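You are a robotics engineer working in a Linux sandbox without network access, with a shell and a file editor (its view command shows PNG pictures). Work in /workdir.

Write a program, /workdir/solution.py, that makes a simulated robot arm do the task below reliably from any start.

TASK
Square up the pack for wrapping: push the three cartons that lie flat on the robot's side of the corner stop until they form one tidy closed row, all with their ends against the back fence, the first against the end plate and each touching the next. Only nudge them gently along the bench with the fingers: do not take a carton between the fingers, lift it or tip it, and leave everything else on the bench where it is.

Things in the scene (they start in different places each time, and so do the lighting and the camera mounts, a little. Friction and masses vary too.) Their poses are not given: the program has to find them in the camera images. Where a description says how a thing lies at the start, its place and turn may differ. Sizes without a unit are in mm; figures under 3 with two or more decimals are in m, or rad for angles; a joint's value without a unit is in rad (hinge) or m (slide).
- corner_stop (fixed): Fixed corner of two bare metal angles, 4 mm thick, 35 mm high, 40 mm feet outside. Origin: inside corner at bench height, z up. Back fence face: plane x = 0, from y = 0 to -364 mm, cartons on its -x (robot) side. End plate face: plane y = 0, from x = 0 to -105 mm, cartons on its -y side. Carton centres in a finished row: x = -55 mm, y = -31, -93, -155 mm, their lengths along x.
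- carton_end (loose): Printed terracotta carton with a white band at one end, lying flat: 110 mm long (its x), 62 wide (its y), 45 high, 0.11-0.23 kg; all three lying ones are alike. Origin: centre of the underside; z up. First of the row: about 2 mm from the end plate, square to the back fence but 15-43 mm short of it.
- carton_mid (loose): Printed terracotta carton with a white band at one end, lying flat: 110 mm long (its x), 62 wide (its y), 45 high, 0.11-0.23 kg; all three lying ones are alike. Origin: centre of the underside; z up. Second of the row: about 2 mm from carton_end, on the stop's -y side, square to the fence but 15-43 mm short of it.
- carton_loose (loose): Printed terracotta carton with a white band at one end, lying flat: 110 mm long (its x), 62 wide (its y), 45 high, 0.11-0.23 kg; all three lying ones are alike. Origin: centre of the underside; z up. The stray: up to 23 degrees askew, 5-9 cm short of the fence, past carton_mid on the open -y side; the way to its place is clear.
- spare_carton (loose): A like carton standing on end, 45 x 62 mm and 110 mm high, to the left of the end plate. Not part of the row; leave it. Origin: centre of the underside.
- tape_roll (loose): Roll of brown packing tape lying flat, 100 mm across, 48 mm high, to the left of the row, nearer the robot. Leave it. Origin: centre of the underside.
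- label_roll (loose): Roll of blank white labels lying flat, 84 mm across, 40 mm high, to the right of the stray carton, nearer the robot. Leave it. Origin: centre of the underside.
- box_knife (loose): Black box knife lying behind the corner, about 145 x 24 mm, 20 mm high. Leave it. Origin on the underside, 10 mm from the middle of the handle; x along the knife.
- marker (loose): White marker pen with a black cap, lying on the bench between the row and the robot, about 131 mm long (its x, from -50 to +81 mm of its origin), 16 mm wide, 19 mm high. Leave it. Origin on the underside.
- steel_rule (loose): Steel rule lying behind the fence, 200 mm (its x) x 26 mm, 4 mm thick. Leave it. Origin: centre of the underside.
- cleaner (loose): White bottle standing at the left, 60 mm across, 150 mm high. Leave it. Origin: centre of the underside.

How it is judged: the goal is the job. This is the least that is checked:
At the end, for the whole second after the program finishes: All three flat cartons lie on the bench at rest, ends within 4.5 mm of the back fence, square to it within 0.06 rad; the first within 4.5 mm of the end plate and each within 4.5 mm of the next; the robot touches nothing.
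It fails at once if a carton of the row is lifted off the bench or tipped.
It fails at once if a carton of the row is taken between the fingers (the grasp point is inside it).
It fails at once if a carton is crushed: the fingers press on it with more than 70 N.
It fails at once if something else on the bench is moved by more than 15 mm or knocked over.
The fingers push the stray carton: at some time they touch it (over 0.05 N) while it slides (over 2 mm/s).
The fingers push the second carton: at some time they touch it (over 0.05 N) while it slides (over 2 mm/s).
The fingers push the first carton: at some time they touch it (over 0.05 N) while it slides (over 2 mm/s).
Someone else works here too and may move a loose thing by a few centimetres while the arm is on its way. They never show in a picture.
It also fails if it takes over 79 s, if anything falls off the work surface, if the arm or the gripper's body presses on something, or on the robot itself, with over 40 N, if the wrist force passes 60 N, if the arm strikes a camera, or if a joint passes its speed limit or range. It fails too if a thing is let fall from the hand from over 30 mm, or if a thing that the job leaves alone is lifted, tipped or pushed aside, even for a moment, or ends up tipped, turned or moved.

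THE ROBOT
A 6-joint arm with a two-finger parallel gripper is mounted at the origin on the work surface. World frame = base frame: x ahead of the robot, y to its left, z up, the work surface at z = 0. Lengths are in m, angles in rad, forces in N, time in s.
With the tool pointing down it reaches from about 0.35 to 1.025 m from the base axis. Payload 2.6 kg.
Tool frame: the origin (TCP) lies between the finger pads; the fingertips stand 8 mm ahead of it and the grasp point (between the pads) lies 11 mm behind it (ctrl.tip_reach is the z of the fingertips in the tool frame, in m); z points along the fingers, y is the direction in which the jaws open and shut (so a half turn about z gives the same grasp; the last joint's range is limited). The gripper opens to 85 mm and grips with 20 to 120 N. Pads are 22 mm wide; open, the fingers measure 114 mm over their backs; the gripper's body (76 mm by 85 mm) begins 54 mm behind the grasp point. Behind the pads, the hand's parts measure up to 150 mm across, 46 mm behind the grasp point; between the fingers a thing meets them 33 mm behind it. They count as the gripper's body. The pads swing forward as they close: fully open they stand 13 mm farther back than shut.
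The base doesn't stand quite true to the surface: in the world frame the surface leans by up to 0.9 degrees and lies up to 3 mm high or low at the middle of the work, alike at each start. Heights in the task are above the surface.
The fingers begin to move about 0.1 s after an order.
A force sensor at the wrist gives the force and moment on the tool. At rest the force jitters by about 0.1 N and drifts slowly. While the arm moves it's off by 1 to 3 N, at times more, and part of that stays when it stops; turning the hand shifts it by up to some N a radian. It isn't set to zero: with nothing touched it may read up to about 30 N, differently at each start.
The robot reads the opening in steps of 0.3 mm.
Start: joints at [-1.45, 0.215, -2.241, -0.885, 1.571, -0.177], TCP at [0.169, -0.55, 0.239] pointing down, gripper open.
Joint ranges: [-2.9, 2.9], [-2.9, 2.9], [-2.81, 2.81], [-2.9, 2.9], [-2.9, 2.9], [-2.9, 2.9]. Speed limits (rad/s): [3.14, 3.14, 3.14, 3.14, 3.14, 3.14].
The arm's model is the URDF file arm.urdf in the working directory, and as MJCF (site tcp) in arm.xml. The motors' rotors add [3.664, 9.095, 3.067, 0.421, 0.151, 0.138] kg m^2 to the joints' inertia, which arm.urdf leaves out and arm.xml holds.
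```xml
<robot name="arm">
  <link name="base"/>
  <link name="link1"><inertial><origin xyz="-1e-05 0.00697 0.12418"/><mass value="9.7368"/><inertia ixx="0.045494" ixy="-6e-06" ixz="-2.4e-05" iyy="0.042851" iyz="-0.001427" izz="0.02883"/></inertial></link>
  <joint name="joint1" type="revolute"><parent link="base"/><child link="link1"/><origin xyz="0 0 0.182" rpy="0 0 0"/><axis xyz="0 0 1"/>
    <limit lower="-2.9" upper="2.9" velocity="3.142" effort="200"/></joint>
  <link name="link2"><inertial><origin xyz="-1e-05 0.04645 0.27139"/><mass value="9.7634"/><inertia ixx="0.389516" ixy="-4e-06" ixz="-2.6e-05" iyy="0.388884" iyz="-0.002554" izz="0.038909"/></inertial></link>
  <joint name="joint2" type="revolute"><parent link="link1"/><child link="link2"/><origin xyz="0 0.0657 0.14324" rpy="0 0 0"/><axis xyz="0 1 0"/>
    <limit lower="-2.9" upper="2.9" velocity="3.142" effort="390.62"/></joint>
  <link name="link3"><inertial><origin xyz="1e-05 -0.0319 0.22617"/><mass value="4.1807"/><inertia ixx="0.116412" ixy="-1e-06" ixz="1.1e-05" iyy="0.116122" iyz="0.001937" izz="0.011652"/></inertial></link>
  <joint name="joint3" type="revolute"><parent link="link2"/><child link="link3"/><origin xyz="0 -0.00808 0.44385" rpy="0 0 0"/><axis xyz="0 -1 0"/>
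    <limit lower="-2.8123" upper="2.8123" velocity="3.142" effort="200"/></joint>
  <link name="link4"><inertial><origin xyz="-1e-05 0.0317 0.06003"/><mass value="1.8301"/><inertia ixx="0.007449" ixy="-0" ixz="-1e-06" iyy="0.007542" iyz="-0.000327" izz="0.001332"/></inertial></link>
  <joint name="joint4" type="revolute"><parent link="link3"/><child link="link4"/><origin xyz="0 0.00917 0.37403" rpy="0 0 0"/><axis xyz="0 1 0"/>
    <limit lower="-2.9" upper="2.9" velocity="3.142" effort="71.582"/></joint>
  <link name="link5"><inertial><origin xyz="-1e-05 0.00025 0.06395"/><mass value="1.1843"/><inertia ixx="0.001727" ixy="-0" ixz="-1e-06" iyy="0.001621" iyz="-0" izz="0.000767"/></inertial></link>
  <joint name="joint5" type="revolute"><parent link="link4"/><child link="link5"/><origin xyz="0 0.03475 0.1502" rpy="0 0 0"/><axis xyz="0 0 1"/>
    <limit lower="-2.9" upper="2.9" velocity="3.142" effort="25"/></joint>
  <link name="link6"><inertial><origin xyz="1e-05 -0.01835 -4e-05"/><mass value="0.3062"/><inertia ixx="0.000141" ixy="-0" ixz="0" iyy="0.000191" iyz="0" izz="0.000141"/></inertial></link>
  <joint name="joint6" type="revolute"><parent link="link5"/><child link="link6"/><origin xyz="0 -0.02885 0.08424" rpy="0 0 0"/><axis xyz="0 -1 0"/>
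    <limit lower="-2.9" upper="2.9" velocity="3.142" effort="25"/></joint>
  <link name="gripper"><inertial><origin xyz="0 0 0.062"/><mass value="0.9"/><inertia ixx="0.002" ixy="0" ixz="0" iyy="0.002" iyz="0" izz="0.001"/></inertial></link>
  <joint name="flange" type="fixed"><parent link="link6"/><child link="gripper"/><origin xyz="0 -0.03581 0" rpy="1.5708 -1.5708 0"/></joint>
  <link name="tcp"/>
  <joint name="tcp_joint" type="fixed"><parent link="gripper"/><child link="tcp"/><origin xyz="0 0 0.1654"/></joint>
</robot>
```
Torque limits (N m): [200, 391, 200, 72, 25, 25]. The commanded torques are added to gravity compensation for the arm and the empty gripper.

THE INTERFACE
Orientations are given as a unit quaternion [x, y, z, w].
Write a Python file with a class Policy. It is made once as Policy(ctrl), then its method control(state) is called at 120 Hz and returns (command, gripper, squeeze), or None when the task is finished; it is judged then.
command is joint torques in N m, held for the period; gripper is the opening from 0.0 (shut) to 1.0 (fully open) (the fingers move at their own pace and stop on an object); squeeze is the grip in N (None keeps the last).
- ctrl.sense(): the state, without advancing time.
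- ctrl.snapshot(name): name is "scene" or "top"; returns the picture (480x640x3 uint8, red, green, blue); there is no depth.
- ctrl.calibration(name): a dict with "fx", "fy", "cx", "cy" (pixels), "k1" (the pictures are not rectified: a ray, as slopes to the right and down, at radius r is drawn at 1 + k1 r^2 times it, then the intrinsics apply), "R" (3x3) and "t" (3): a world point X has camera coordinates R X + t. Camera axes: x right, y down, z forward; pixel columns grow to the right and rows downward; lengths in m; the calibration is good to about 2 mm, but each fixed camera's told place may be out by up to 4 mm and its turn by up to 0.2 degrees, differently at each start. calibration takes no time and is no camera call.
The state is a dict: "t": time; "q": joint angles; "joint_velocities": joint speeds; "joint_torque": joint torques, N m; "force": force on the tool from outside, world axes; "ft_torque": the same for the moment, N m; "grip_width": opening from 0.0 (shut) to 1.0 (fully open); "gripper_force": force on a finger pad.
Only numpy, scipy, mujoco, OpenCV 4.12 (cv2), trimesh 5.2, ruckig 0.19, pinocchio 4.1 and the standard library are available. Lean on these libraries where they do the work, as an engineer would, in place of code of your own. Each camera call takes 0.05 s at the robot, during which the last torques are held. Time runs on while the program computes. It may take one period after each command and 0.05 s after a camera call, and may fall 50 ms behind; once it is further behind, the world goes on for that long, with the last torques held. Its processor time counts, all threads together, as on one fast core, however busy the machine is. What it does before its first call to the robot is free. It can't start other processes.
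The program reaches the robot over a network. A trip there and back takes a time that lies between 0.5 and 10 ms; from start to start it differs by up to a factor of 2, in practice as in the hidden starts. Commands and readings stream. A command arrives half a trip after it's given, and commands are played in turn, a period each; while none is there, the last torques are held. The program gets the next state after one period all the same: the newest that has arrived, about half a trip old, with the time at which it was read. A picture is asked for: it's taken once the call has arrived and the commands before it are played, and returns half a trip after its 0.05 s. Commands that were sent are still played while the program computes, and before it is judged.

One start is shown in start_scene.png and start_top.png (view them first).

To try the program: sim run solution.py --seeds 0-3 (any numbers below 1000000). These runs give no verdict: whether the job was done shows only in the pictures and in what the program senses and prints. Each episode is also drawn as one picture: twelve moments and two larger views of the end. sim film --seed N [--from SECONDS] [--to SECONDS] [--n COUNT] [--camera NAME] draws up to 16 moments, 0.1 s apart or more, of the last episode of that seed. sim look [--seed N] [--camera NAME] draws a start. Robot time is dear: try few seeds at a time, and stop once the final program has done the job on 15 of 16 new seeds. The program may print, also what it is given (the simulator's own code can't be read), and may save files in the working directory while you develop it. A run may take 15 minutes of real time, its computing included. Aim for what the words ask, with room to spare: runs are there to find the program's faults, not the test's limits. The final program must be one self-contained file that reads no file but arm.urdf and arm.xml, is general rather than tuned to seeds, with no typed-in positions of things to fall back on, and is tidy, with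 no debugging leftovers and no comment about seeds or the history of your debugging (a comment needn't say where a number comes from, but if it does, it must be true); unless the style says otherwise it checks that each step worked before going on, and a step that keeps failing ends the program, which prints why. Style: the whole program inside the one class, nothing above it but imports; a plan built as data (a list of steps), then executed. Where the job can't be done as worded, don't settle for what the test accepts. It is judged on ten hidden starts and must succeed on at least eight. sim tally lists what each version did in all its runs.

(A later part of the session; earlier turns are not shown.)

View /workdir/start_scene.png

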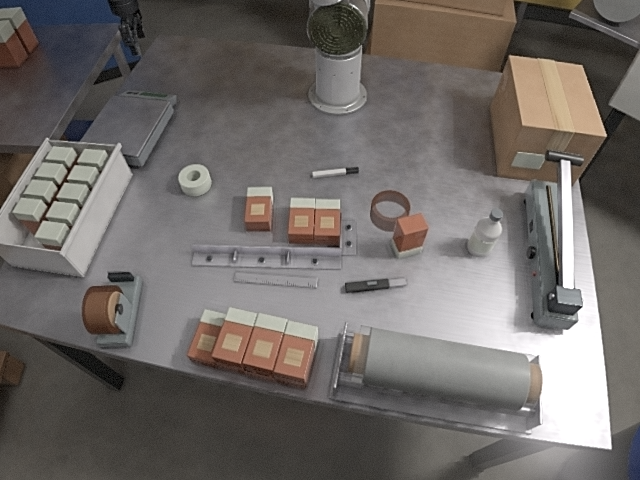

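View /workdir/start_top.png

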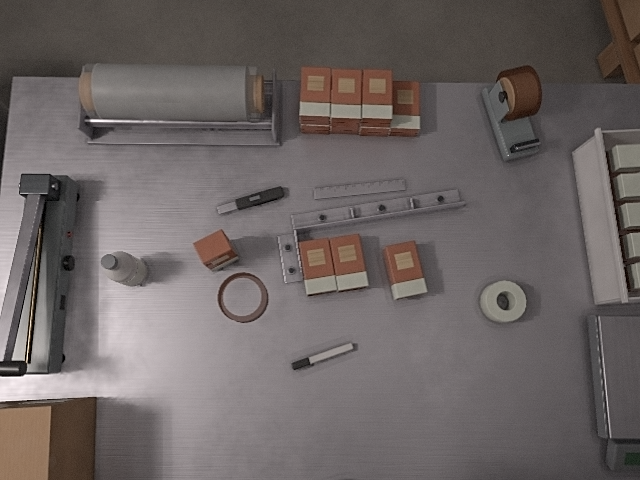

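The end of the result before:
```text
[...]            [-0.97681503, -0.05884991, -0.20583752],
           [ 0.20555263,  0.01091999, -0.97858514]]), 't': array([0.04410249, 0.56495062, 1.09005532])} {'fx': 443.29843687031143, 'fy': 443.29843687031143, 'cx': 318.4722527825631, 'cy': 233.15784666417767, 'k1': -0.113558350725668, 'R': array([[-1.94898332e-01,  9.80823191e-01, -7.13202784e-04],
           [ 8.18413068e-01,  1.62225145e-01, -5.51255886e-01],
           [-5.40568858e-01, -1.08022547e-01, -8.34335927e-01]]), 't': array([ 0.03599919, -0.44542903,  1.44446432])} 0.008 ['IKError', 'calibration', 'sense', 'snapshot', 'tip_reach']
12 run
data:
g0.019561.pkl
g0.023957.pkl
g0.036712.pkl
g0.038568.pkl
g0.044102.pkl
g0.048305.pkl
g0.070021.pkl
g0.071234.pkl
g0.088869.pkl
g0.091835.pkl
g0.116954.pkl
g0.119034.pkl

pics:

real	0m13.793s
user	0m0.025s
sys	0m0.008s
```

```bash
cd /workdir; cat > util.py <<'E'
import numpy as np, cv2, pickle, glob
def load(p="data/g*.pkl"): return [pickle.load(open(f,'rb')) for f in sorted(glob.glob(p))]
def proj(c,X):
    P=X@c['R'].T+c['t']; s=P[...,:2]/P[...,2:]; s=s*(1+c['k1']*(s**2).sum(-1,keepdims=True))
    return s*[c['fx'],c['fy']]+[c['cx'],c['cy']]
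def crop(im,c,ctr=(0.63,-0.08,0.02),w=280,h=160,k=3):
    u,v=proj(c,np.array(ctr)).astype(int)
    return cv2.resize(im[v-h//2:v+h//2,u-w//2:u+w//2],None,fx=k,fy=k,interpolation=cv2.INTER_CUBIC)
E
python -c "
from util import *
D=load()
for n in ('top','scene'):
    t=[crop(d[n][0],d[n+'_cal'],w=330,h=200,k=2) for d in D]
    cv2.imwrite(f'pics/m_{n}.png',np.vstack([np.hstack(t[i:i+3]) for i in range(0,12,3)])[...,::-1])
    print([-d[n+'_cal']['R'].T@d[n+'_cal']['t'] for d in D][:3])
d=D[6]
cv2.imwrite('pics/z.png',np.vstack([crop(d[n][0],d[n+'_cal'],w=250,h=140,k=6) for n in ('top','scene')])[...,::-1])
print(np.std(d['top'][0].astype(float)-d['top'][1]))
"
```

View /workdir/pics/m_top.png

View /workdir/pics/m_scene.png

View /workdir/pics/z.png

```text
[array([0.31533257, 0.06437445, 1.15674036]), array([0.31876037, 0.05998918, 1.17750388]), array([0.34903345, 0.08284461, 1.16725862])]
[array([1.1519819 , 0.15820291, 0.93541012]), array([1.17360059, 0.19144499, 0.95982263]), array([1.18935224, 0.17505499, 0.9349743 ])]
2.9331298728591886
```

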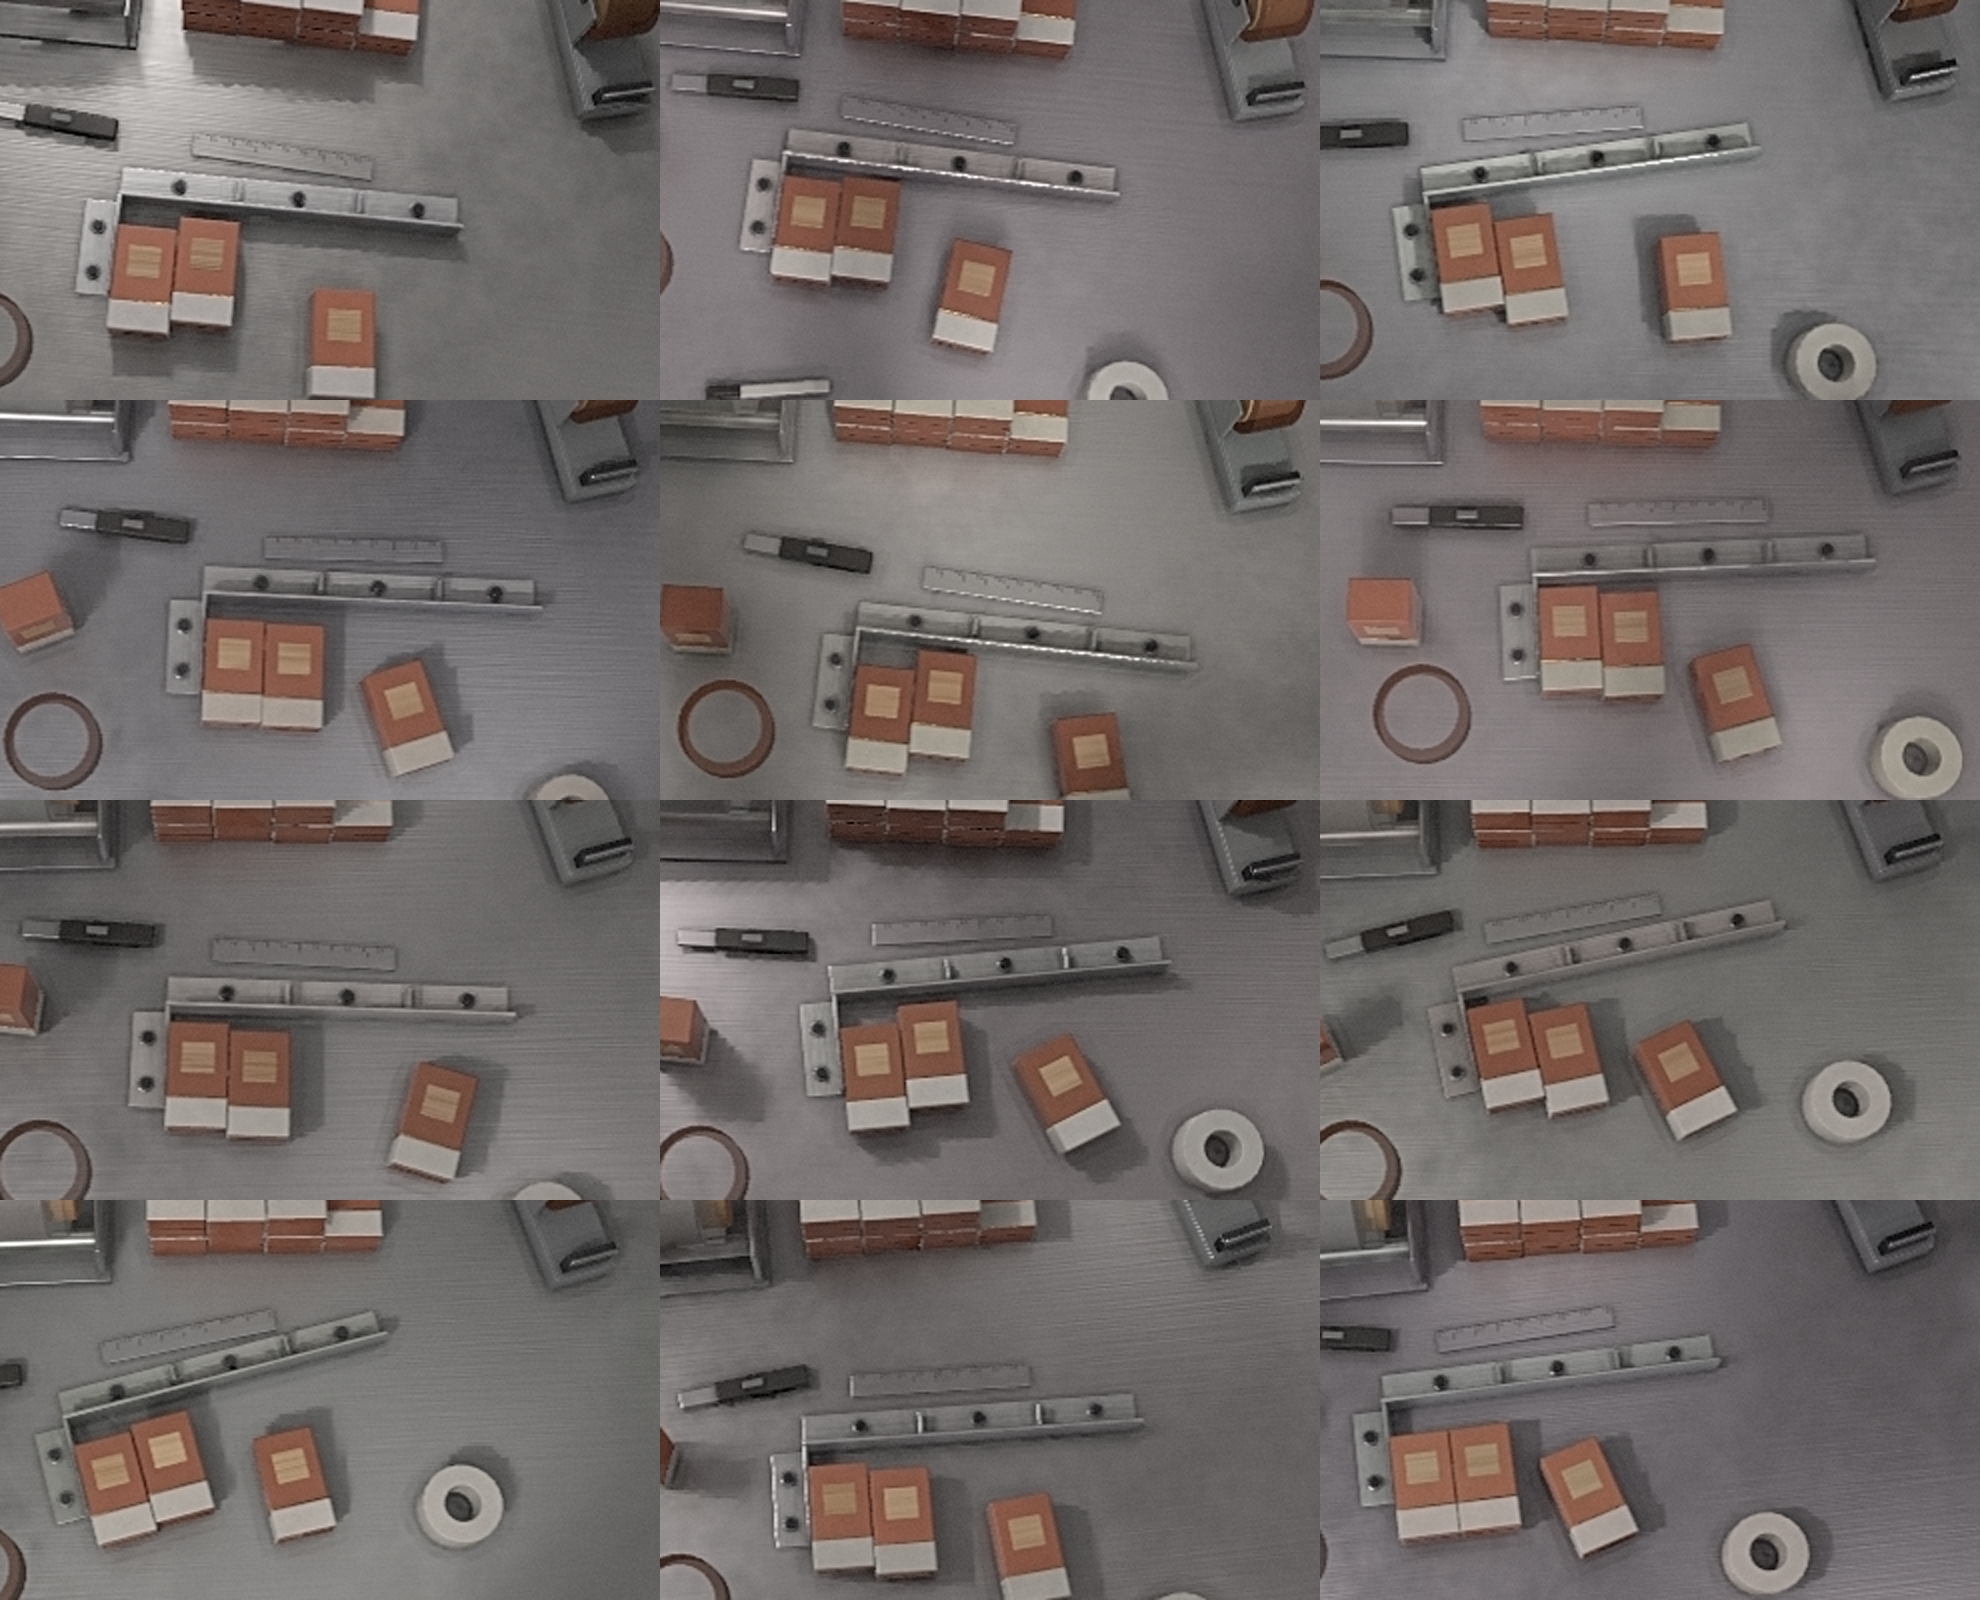

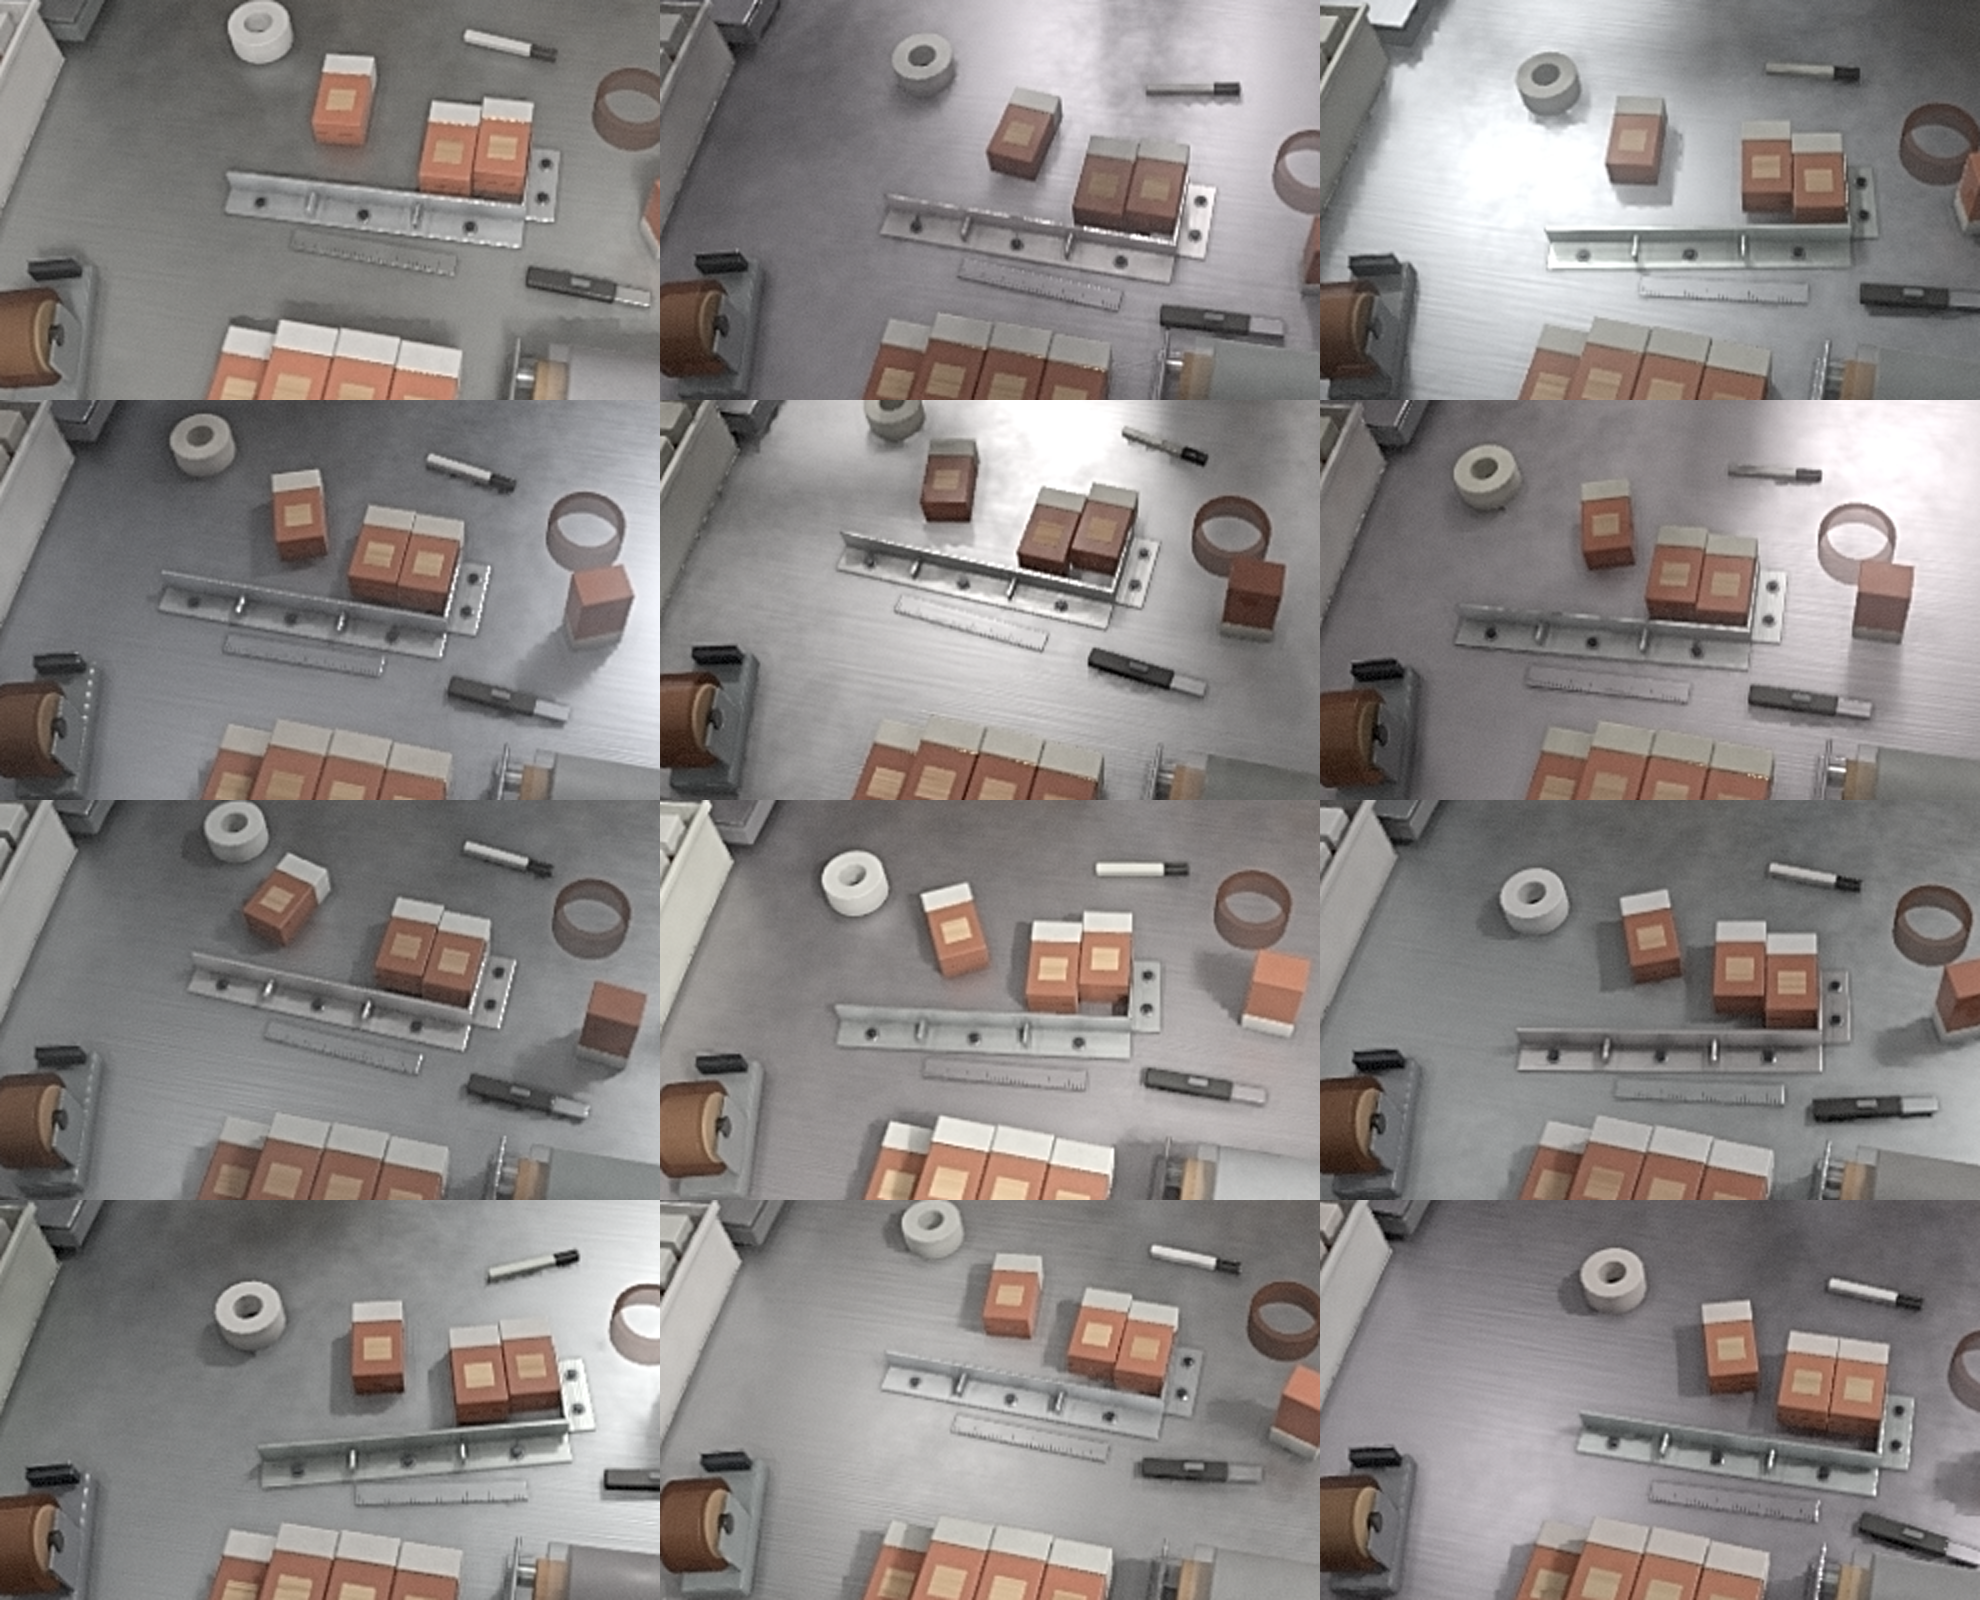

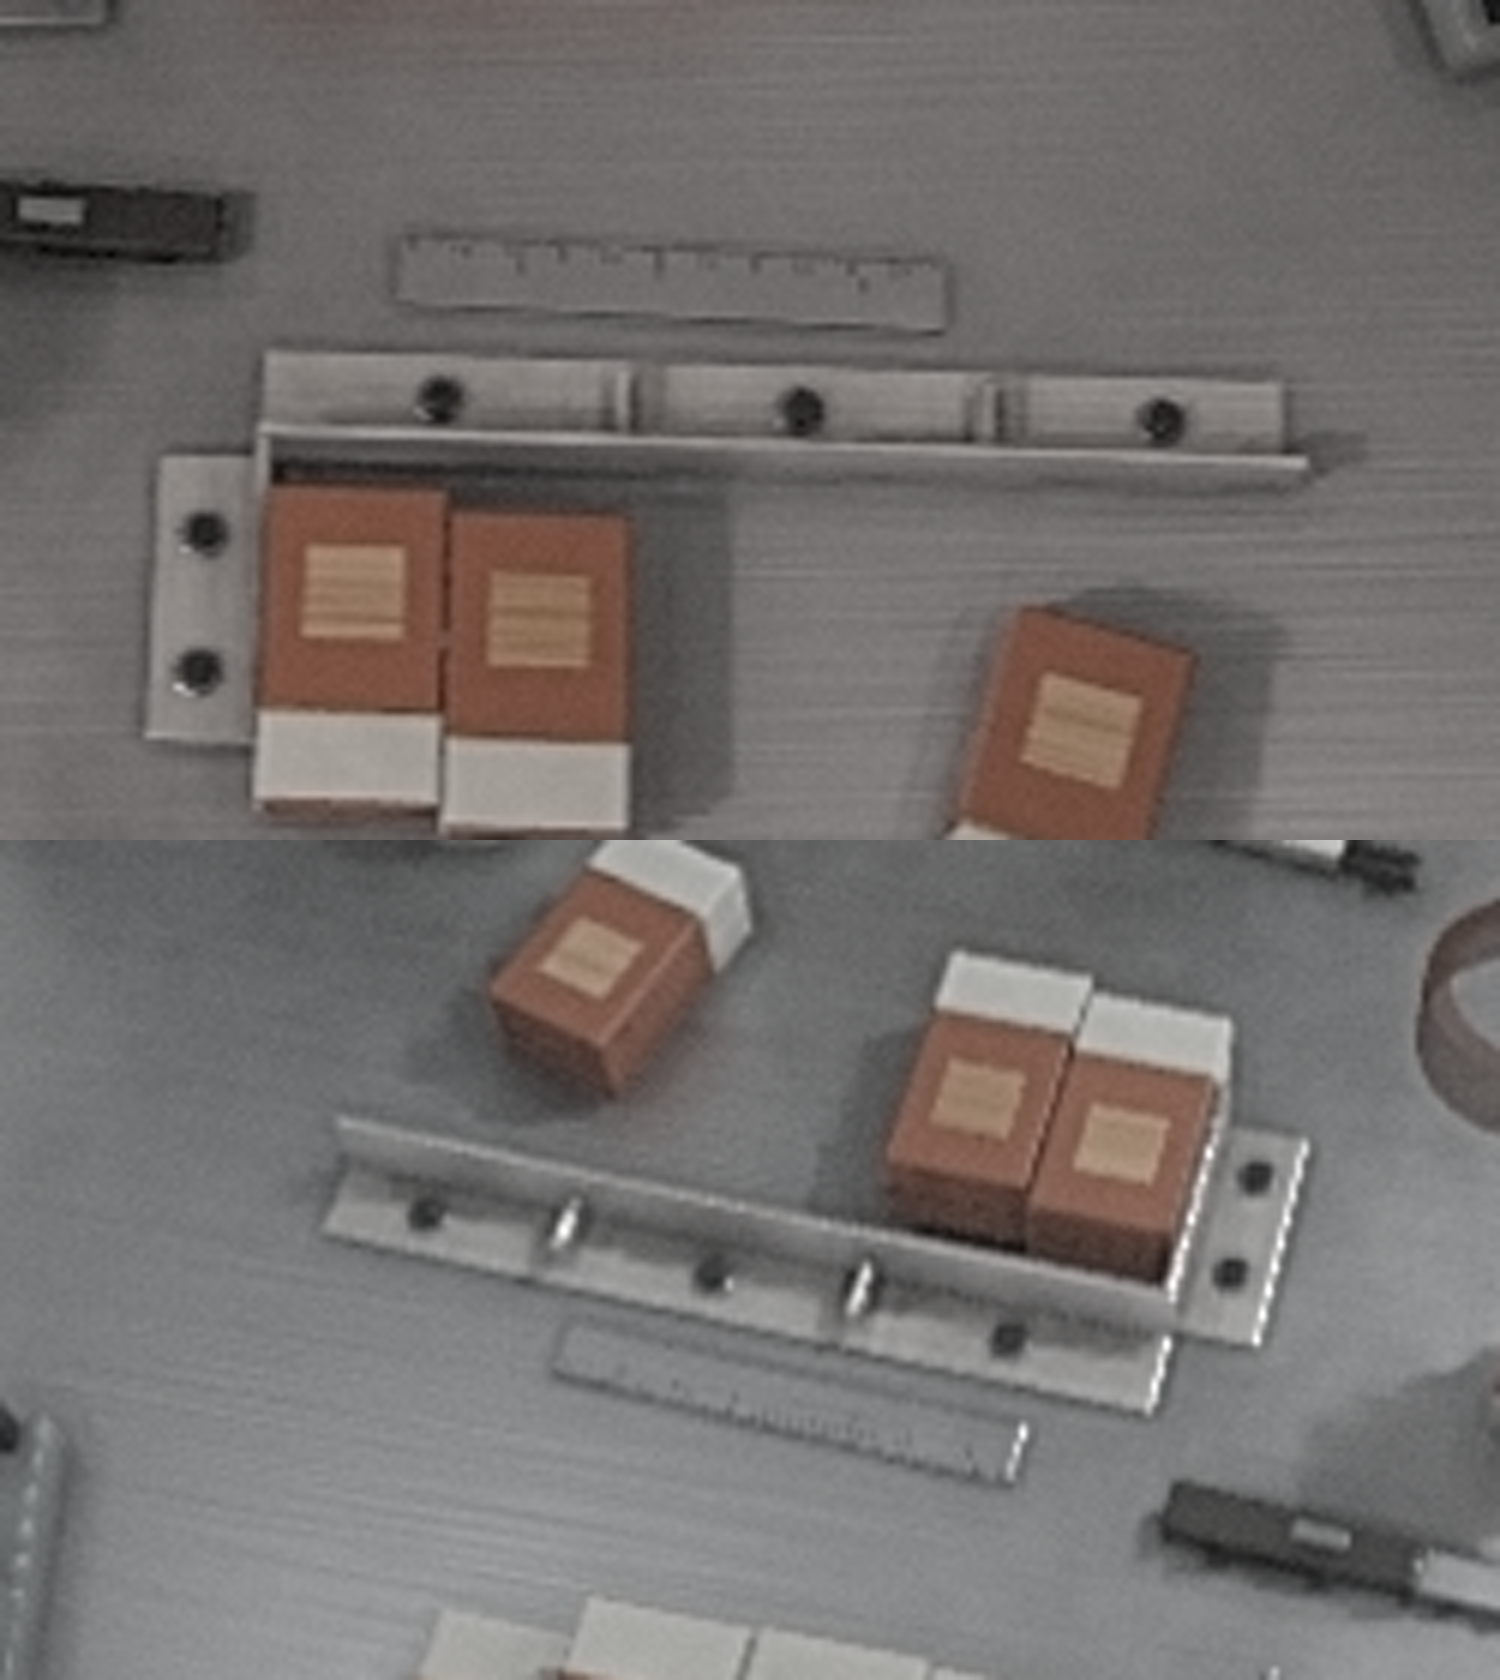

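```bash
cd /workdir; cat >> util.py <<'E'
def back(c,uv,z):
    K=np.array([[c['fx'],0,c['cx']],[0,c['fy'],c['cy']],[0,0,1]])
    s=cv2.undistortPoints(np.asarray(uv,float).reshape(-1,1,2),K,np.array([c['k1'],0,0,0]))[:,0]
    d=np.c_[s,np.ones(len(s))]@c['R']; o=-c['R'].T@c['t']
    return o+d*((z-o[2])/d[:,2:])
def rot(a): return np.array([[np.cos(a),-np.sin(a)],[np.sin(a),np.cos(a)]])
def ortho(im,c,pose,xr,yr,z,res):
    x,y=np.meshgrid(np.arange(xr[1],xr[0]-1e-9,-res),np.arange(yr[1],yr[0]-1e-9,-res),indexing='ij')
    P=np.stack([x,y],-1)@rot(pose[2]).T+pose[:2]
    uv=proj(c,np.dstack([P,np.full(x.shape,z)])).astype(np.float32)
    return cv2.remap(im.astype(np.float32),uv,None,cv2.INTER_CUBIC)
def rigid(A,B):
    a,b=A-A.mean(0),B-B.mean(0); t=np.arctan2((a[:,0]*b[:,1]-a[:,1]*b[:,0]).sum(),(a*b).sum())
    return np.r_[B.mean(0)-rot(t)@A.mean(0),t]
E
cat > bolts.py <<'E'
from util import *
np.set_printoptions(precision=2,suppress=True,linewidth=160)
B=np.array([[24,-58],[24,-182],[24,-306],[-28,24],[-77,24]])/1e3
def spots(im):
    g=cv2.GaussianBlur(im.astype(np.float32).mean(2),(0,0),.7)
    cl=cv2.morphologyEx(g,cv2.MORPH_CLOSE,cv2.getStructuringElement(cv2.MORPH_ELLIPSE,(11,11)))
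    d=1-g/(cl+1)
    s=cv2.GaussianBlur(d,(0,0),1.6)
    pk=np.argwhere((s==cv2.dilate(s,np.ones((7,7))))&(s>.2))
    out=[]
    for v,u in pk:
        if min(u,v)<6 or u>633 or v>473: continue
        w=np.clip(d[v-5:v+6,u-5:u+6]-.6*s[v,u],0,.25*s[v,u]); m=cv2.moments(w)
        out.append([u-5+m['m10']/m['m00'],v-5+m['m01']/m['m00']])
    return np.array(out)
def stop(im,c):
    uv=spots(im); P=back(c,uv,.008)[:,:2]
    d=np.linalg.norm(P[:,None]-P,axis=2); best=(9,)
    for i,j in np.argwhere(abs(d-.248)<.012):
        p=rigid(B[[0,2]],P[[i,j]])
        if abs(p[2])>1: continue
        e=np.linalg.norm((B@rot(p[2]).T+p[:2])[:,None]-P,axis=2)
        if e.min(1).sum()<best[0]: best=(e.min(1).sum(),e.argmin(1))
    k=best[1]; p=rigid(B,P[k]); return p,(P[k]-p[:2])@rot(p[2]),uv[k],len(P)
if __name__=="__main__":
  D=load(); L={'top':[],'scene':[]}; O={'top':[],'scene':[]};Z=[]
  for d in D:
    r={}
    for n in L:
        im=np.mean(d[n],0); r[n]=stop(im,d[n+'_cal']); L[n].append(r[n][1])
        O[n].append(np.vstack([ortho(im,d[n+'_cal'],r[n][0],(-.12,.06),(-.38,.06),z,.0005) for z in (.035,.004)]))
    zs=np.linspace(-.02,.04,241); e=np.array([np.linalg.norm(back(d['top_cal'],r['top'][2],z)-back(d['scene_cal'],r['scene'][2],z),axis=1) for z in zs]); Z.append(zs[e.argmin(0)])
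    print(r['top'][0]*1e3,(r['scene'][0]-r['top'][0])*1e3,r['top'][3],Z[-1]*1e3)
  print(np.mean(Z,0)*1e3)
  for n in L: print(n,np.mean(L[n],0).ravel()*1e3,np.std(L[n],0).ravel()*1e3)
  im=np.hstack([np.mean(O[n],0) for n in O]); 
  for n in O:
    m=np.mean(O[n],0).mean(2); print(n,'x',[(60-i/2,int(m[i,560:700].mean())) for i in range(104,134)]); print('y',[(60-i/2,int(m[126:136,i].mean())) for i in range(100,134)])
  cv2.imwrite('pics/z.png',np.clip(im*1.4,0,255)[...,::-1].astype(np.uint8))
E
python bolts.py
```

View /workdir/pics/z.png

```text
[606.88 139.02   4.82] [ 3.06  3.01 -3.05] 193 [4.25 3.75 5.25 4.   4.25]
[658.26 143.15 -46.06] [ 149.71 -588.03 -601.08] 171 [40. 40. 40. 40. 40.]
[621.76 141.97 198.15] [ 11.74  14.95 -30.48] 192 [-0.25 -2.   -1.75 -8.   -6.75]
[629.93  52.04 -29.11] [307.45 496.35 -28.72] 157 [40. 40. 40. 40. 40.]
[585.07  58.54 -58.06] [-219.42 -560.28  799.43] 190 [40. 40. 40. 40. 40.]
[651.56  38.55  49.27] [ 5.94  1.44 -3.72] 142 [ 3.   -0.25  2.25  0.25 -1.5 ]
[624.85  86.26 -63.68] [ -7.56   3.39 -27.95] 191 [17.25 20.25 26.75 16.75 16.75]
[548.59  92.06 918.27] [  84.27   -6.3  -807.95] 205 [-20.  40.  40. -20. -20.]
[645.67 120.45 165.51] [-6.46  1.87 -3.9 ] 181 [19.25 19.75 13.75 12.25 13.25]
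[619.08 201.94 213.5 ] [ 9.8  -5.77 -2.51] 187 [-6.   -1.75 -1.25 -2.   -2.5 ]
[598.11 118.21 -34.77] [-2.37  4.87  2.41] 172 [10.25  9.5   8.75 10.25 10.  ]
[653.64 198.52  16.11] [ 1.65 -0.93 -1.15] 190 [9.   6.5  6.   4.75 5.25]
[13.06 17.98 18.31 11.52 11.56]
top [  23.91  -55.46   23.02 -182.49   25.64 -312.15  -27.81   25.67  -77.76   26.43] [1.1  3.01 4.25 3.93 1.85 3.88 1.43 4.58 0.73 1.62]
scene [  23.66  -56.88   24.67 -183.86   24.92 -309.93  -29.71   25.21  -76.53   27.45] [1.74 3.28 2.86 4.23 2.02 5.91 3.14 4.27 3.42 8.79]
top x [(8.0, 99), (7.5, 106), (7.0, 115), (6.5, 124), (6.0, 132), (5.5, 137), (5.0, 140), (4.5, 139), (4.0, 135), (3.5, 129), (3.0, 122), (2.5, 115), (2.0, 108), (1.5, 104), (1.0, 100), (0.5, 98), (0.0, 96), (-0.5, 94), (-1.0, 93), (-1.5, 91), (-2.0, 90), (-2.5, 88), (-3.0, 87), (-3.5, 86), (-4.0, 85), (-4.5, 84), (-5.0, 83), (-5.5, 83), (-6.0, 83), (-6.5, 83)]
y [(10.0, 107), (9.5, 116), (9.0, 124), (8.5, 130), (8.0, 134), (7.5, 134), (7.0, 130), (6.5, 124), (6.0, 115), (5.5, 105), (5.0, 94), (4.5, 83), (4.0, 72), (3.5, 63), (3.0, 57), (2.5, 54), (2.0, 53), (1.5, 55), (1.0, 57), (0.5, 59), (0.0, 60), (-0.5, 61), (-1.0, 62), (-1.5, 62), (-2.0, 63), (-2.5, 63), (-3.0, 63), (-3.5, 64), (-4.0, 64), (-4.5, 64), (-5.0, 64), (-5.5, 64), (-6.0, 65), (-6.5, 64)]
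scene x [(8.0, 128), (7.5, 130), (7.0, 133), (6.5, 135), (6.0, 137), (5.5, 138), (5.0, 138), (4.5, 138), (4.0, 137), (3.5, 135), (3.0, 133), (2.5, 131), (2.0, 129), (1.5, 128), (1.0, 126), (0.5, 125), (0.0, 124), (-0.5, 124), (-1.0, 124), (-1.5, 124), (-2.0, 125), (-2.5, 125), (-3.0, 126), (-3.5, 127), (-4.0, 128), (-4.5, 128), (-5.0, 129), (-5.5, 129), (-6.0, 130), (-6.5, 130)]
y [(10.0, 133), (9.5, 141), (9.0, 148), (8.5, 154), (8.0, 158), (7.5, 159), (7.0, 156), (6.5, 149), (6.0, 139), (5.5, 126), (5.0, 112), (4.5, 98), (4.0, 85), (3.5, 74), (3.0, 66), (2.5, 60), (2.0, 56), (1.5, 54), (1.0, 52), (0.5, 53), (0.0, 54), (-0.5, 56), (-1.0, 58), (-1.5, 58), (-2.0, 58), (-2.5, 59), (-3.0, 59), (-3.5, 59), (-4.0, 60), (-4.5, 60), (-5.0, 61), (-5.5, 62), (-6.0, 62), (-6.5, 63)]
```

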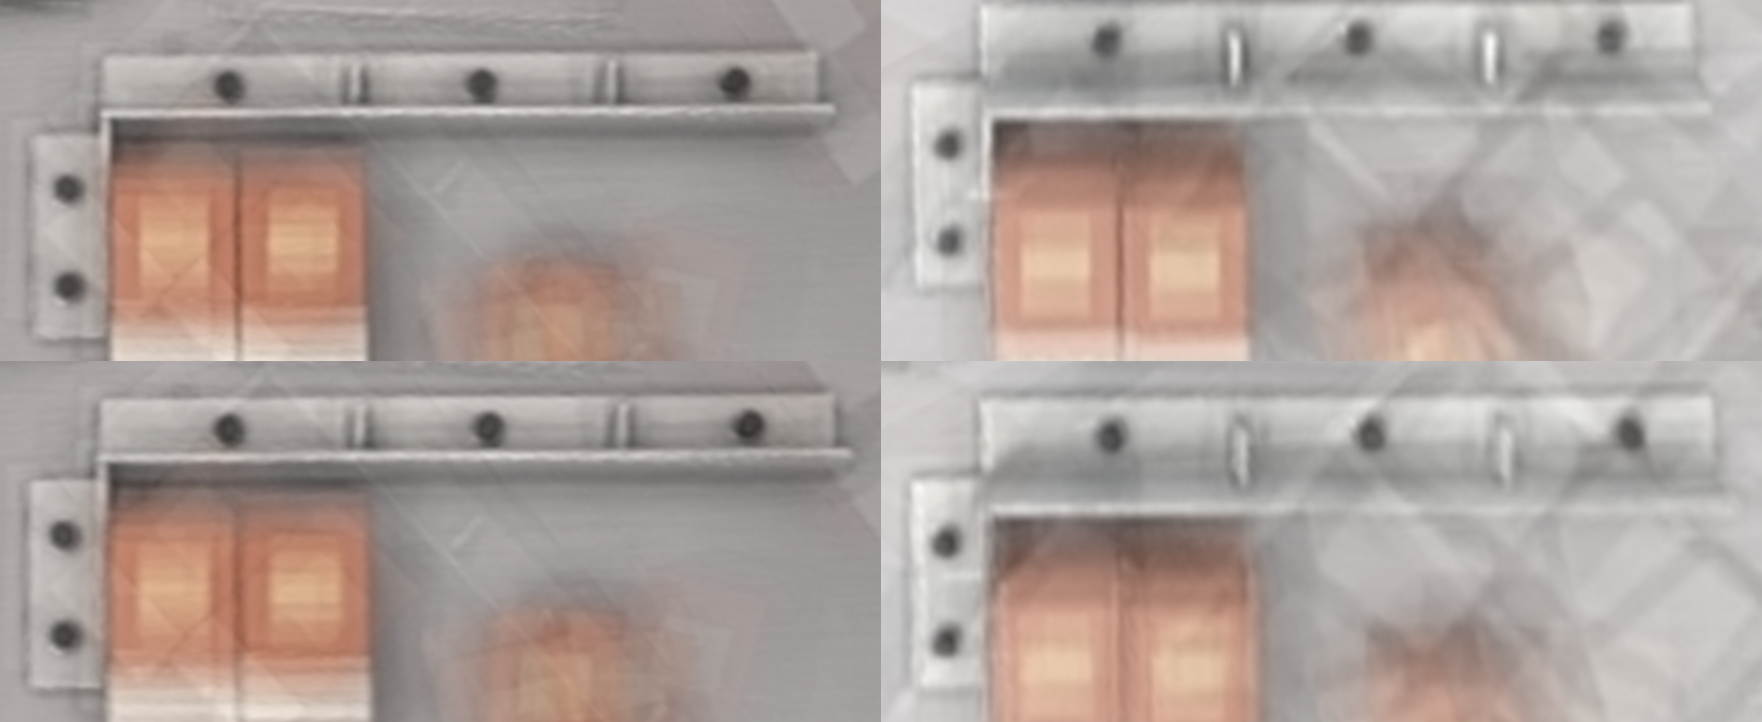

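```bash
cd /workdir; python - <<'E'
s=open('bolts.py').read()
s=s.replace("[[24,-58],[24,-182],[24,-306],[-28,24],[-77,24]]","[[22,-60],[22,-190],[22,-320],[-30,22],[-80,22]]")
a=s.index("def spots"); b=s.index("def stop")
s=s[:a]+'''def spots(im):
    g=cv2.GaussianBlur(im.astype(np.float32).mean(2),(0,0),1.)
    ring=cv2.circle(np.zeros((13,13),np.uint8),(6,6),6,1)
    s=1-g/(cv2.erode(g,ring)+1)
    pk=np.argwhere((s==cv2.dilate(s,np.ones((7,7))))&(s>.15))
    out=[]
    for v,u in pk:
        if min(u,v)<6 or u>633 or v>473: continue
        lo=g[v,u]; hi=lo/(1-s[v,u])
        w=np.clip((hi-g[v-5:v+6,u-5:u+6])/(hi-lo)-.2,0,.5); m=cv2.moments(w)
        out.append([u-5+m['m10']/m['m00'],v-5+m['m01']/m['m00'],s[v,u]])
    return np.array(out)
'''+s[b:]
s=s.replace("uv=spots(im);","S=spots(im);uv=S[:,:2];").replace("d-.248","d-.26").replace("uv[k],len(P)","uv[k],(len(P),S[k,2].min().round(2))").replace("r['top'][3],","r['top'][3],r['scene'][3],")
open('bolts.py','w').write(s)
E
python bolts.py
```

View /workdir/pics/z.png

```text
[608.54 144.69   9.36] [ 2.91  2.88 -4.28] (36, np.float64(0.57)) (29, np.float64(0.49)) [4.75 4.5  5.75 3.75 4.5 ]
[660.13 148.56 -40.35] [3.25 2.46 4.74] (20, np.float64(0.53)) (50, np.float64(0.31)) [2.25 1.5  3.   4.   5.25]
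[626.74 160.64 172.62] [ 7.17  2.02 -0.74] (42, np.float64(0.48)) (42, np.float64(0.31)) [ 0.5  -0.5  -0.75 -1.   -1.5 ]
[631.9   57.38 -23.89] [ -94.66 -650.07 -554.52] (34, np.float64(0.38)) (45, np.float64(0.17)) [40. 40. 40. 40. 40.]
[587.23  63.97 -51.68] [-213.47 -549.98  754.31] (32, np.float64(0.44)) (79, np.float64(0.23)) [40. 40. 40. 40. 40.]
[652.98  44.13  54.25] [ 6.09  1.43 -5.32] (25, np.float64(0.49)) (55, np.float64(0.31)) [ 1.75  0.5   2.5   0.5  -1.25]
[626.93  91.62 -59.16] [-7.85 -0.99 -6.92] (33, np.float64(0.56)) (43, np.float64(0.23)) [18.25 20.25 19.5  17.   16.75]
[630.31  88.04 115.19] [ 3.34  3.51 -1.01] (34, np.float64(0.6)) (55, np.float64(0.42)) [3.75 4.5  3.25 3.75 2.75]
[646.37 126.04 170.54] [-5.93  2.43 -3.72] (42, np.float64(0.55)) (76, np.float64(0.26)) [17.25 17.5  14.25 12.75 13.25]
[619.4  207.38 217.48] [  26.9   400.93 -152.81] (44, np.float64(0.43)) (63, np.float64(0.19)) [40. 40. 40. 40. 40.]
[599.94 123.73 -30.6 ] [-2.44  4.91  1.14] (40, np.float64(0.59)) (61, np.float64(0.38)) [10.75 10.    9.25 10.   10.  ]
[655.24 204.    20.64] [ 1.71 -0.89 -5.11] (48, np.float64(0.6)) (64, np.float64(0.18)) [7.5  8.75 7.   4.75 5.25]
[15.56 15.58 15.31 14.62 14.58]
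top [  21.56  -60.09   21.67 -189.89   22.21 -319.6   -29.78   21.88  -79.65   21.7 ] [0.62 0.26 0.52 0.26 0.36 0.41 0.39 0.24 0.41 0.42]
scene [  18.97  -55.14   21.35 -192.41   21.2  -314.56  -30.06   19.09  -75.46   17.02] [ 7.72 12.77  3.6  27.28  5.66 11.01 10.79 12.66 10.02 24.4 ]
top x [(8.0, 92), (7.5, 90), (7.0, 89), (6.5, 89), (6.0, 90), (5.5, 94), (5.0, 101), (4.5, 109), (4.0, 120), (3.5, 130), (3.0, 138), (2.5, 144), (2.0, 145), (1.5, 142), (1.0, 135), (0.5, 127), (0.0, 117), (-0.5, 109), (-1.0, 102), (-1.5, 98), (-2.0, 95), (-2.5, 93), (-3.0, 92), (-3.5, 91), (-4.0, 89), (-4.5, 88), (-5.0, 86), (-5.5, 84), (-6.0, 83), (-6.5, 81)]
y [(10.0, 93), (9.5, 92), (9.0, 90), (8.5, 87), (8.0, 83), (7.5, 80), (7.0, 79), (6.5, 80), (6.0, 85), (5.5, 92), (5.0, 104), (4.5, 116), (4.0, 129), (3.5, 139), (3.0, 147), (2.5, 151), (2.0, 149), (1.5, 144), (1.0, 134), (0.5, 122), (0.0, 109), (-0.5, 95), (-1.0, 81), (-1.5, 69), (-2.0, 60), (-2.5, 53), (-3.0, 51), (-3.5, 51), (-4.0, 52), (-4.5, 55), (-5.0, 57), (-5.5, 59), (-6.0, 60), (-6.5, 61)]
scene x [(8.0, 132), (7.5, 133), (7.0, 135), (6.5, 136), (6.0, 138), (5.5, 139), (5.0, 142), (4.5, 144), (4.0, 146), (3.5, 148), (3.0, 149), (2.5, 150), (2.0, 150), (1.5, 149), (1.0, 147), (0.5, 145), (0.0, 142), (-0.5, 140), (-1.0, 138), (-1.5, 136), (-2.0, 135), (-2.5, 134), (-3.0, 133), (-3.5, 132), (-4.0, 132), (-4.5, 132), (-5.0, 133), (-5.5, 133), (-6.0, 134), (-6.5, 134)]
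y [(10.0, 126), (9.5, 124), (9.0, 122), (8.5, 120), (8.0, 118), (7.5, 117), (7.0, 116), (6.5, 117), (6.0, 119), (5.5, 124), (5.0, 130), (4.5, 138), (4.0, 146), (3.5, 154), (3.0, 161), (2.5, 165), (2.0, 165), (1.5, 161), (1.0, 152), (0.5, 139), (0.0, 123), (-0.5, 106), (-1.0, 90), (-1.5, 77), (-2.0, 67), (-2.5, 61), (-3.0, 58), (-3.5, 57), (-4.0, 57), (-4.5, 59), (-5.0, 62), (-5.5, 64), (-6.0, 67), (-6.5, 69)]
```

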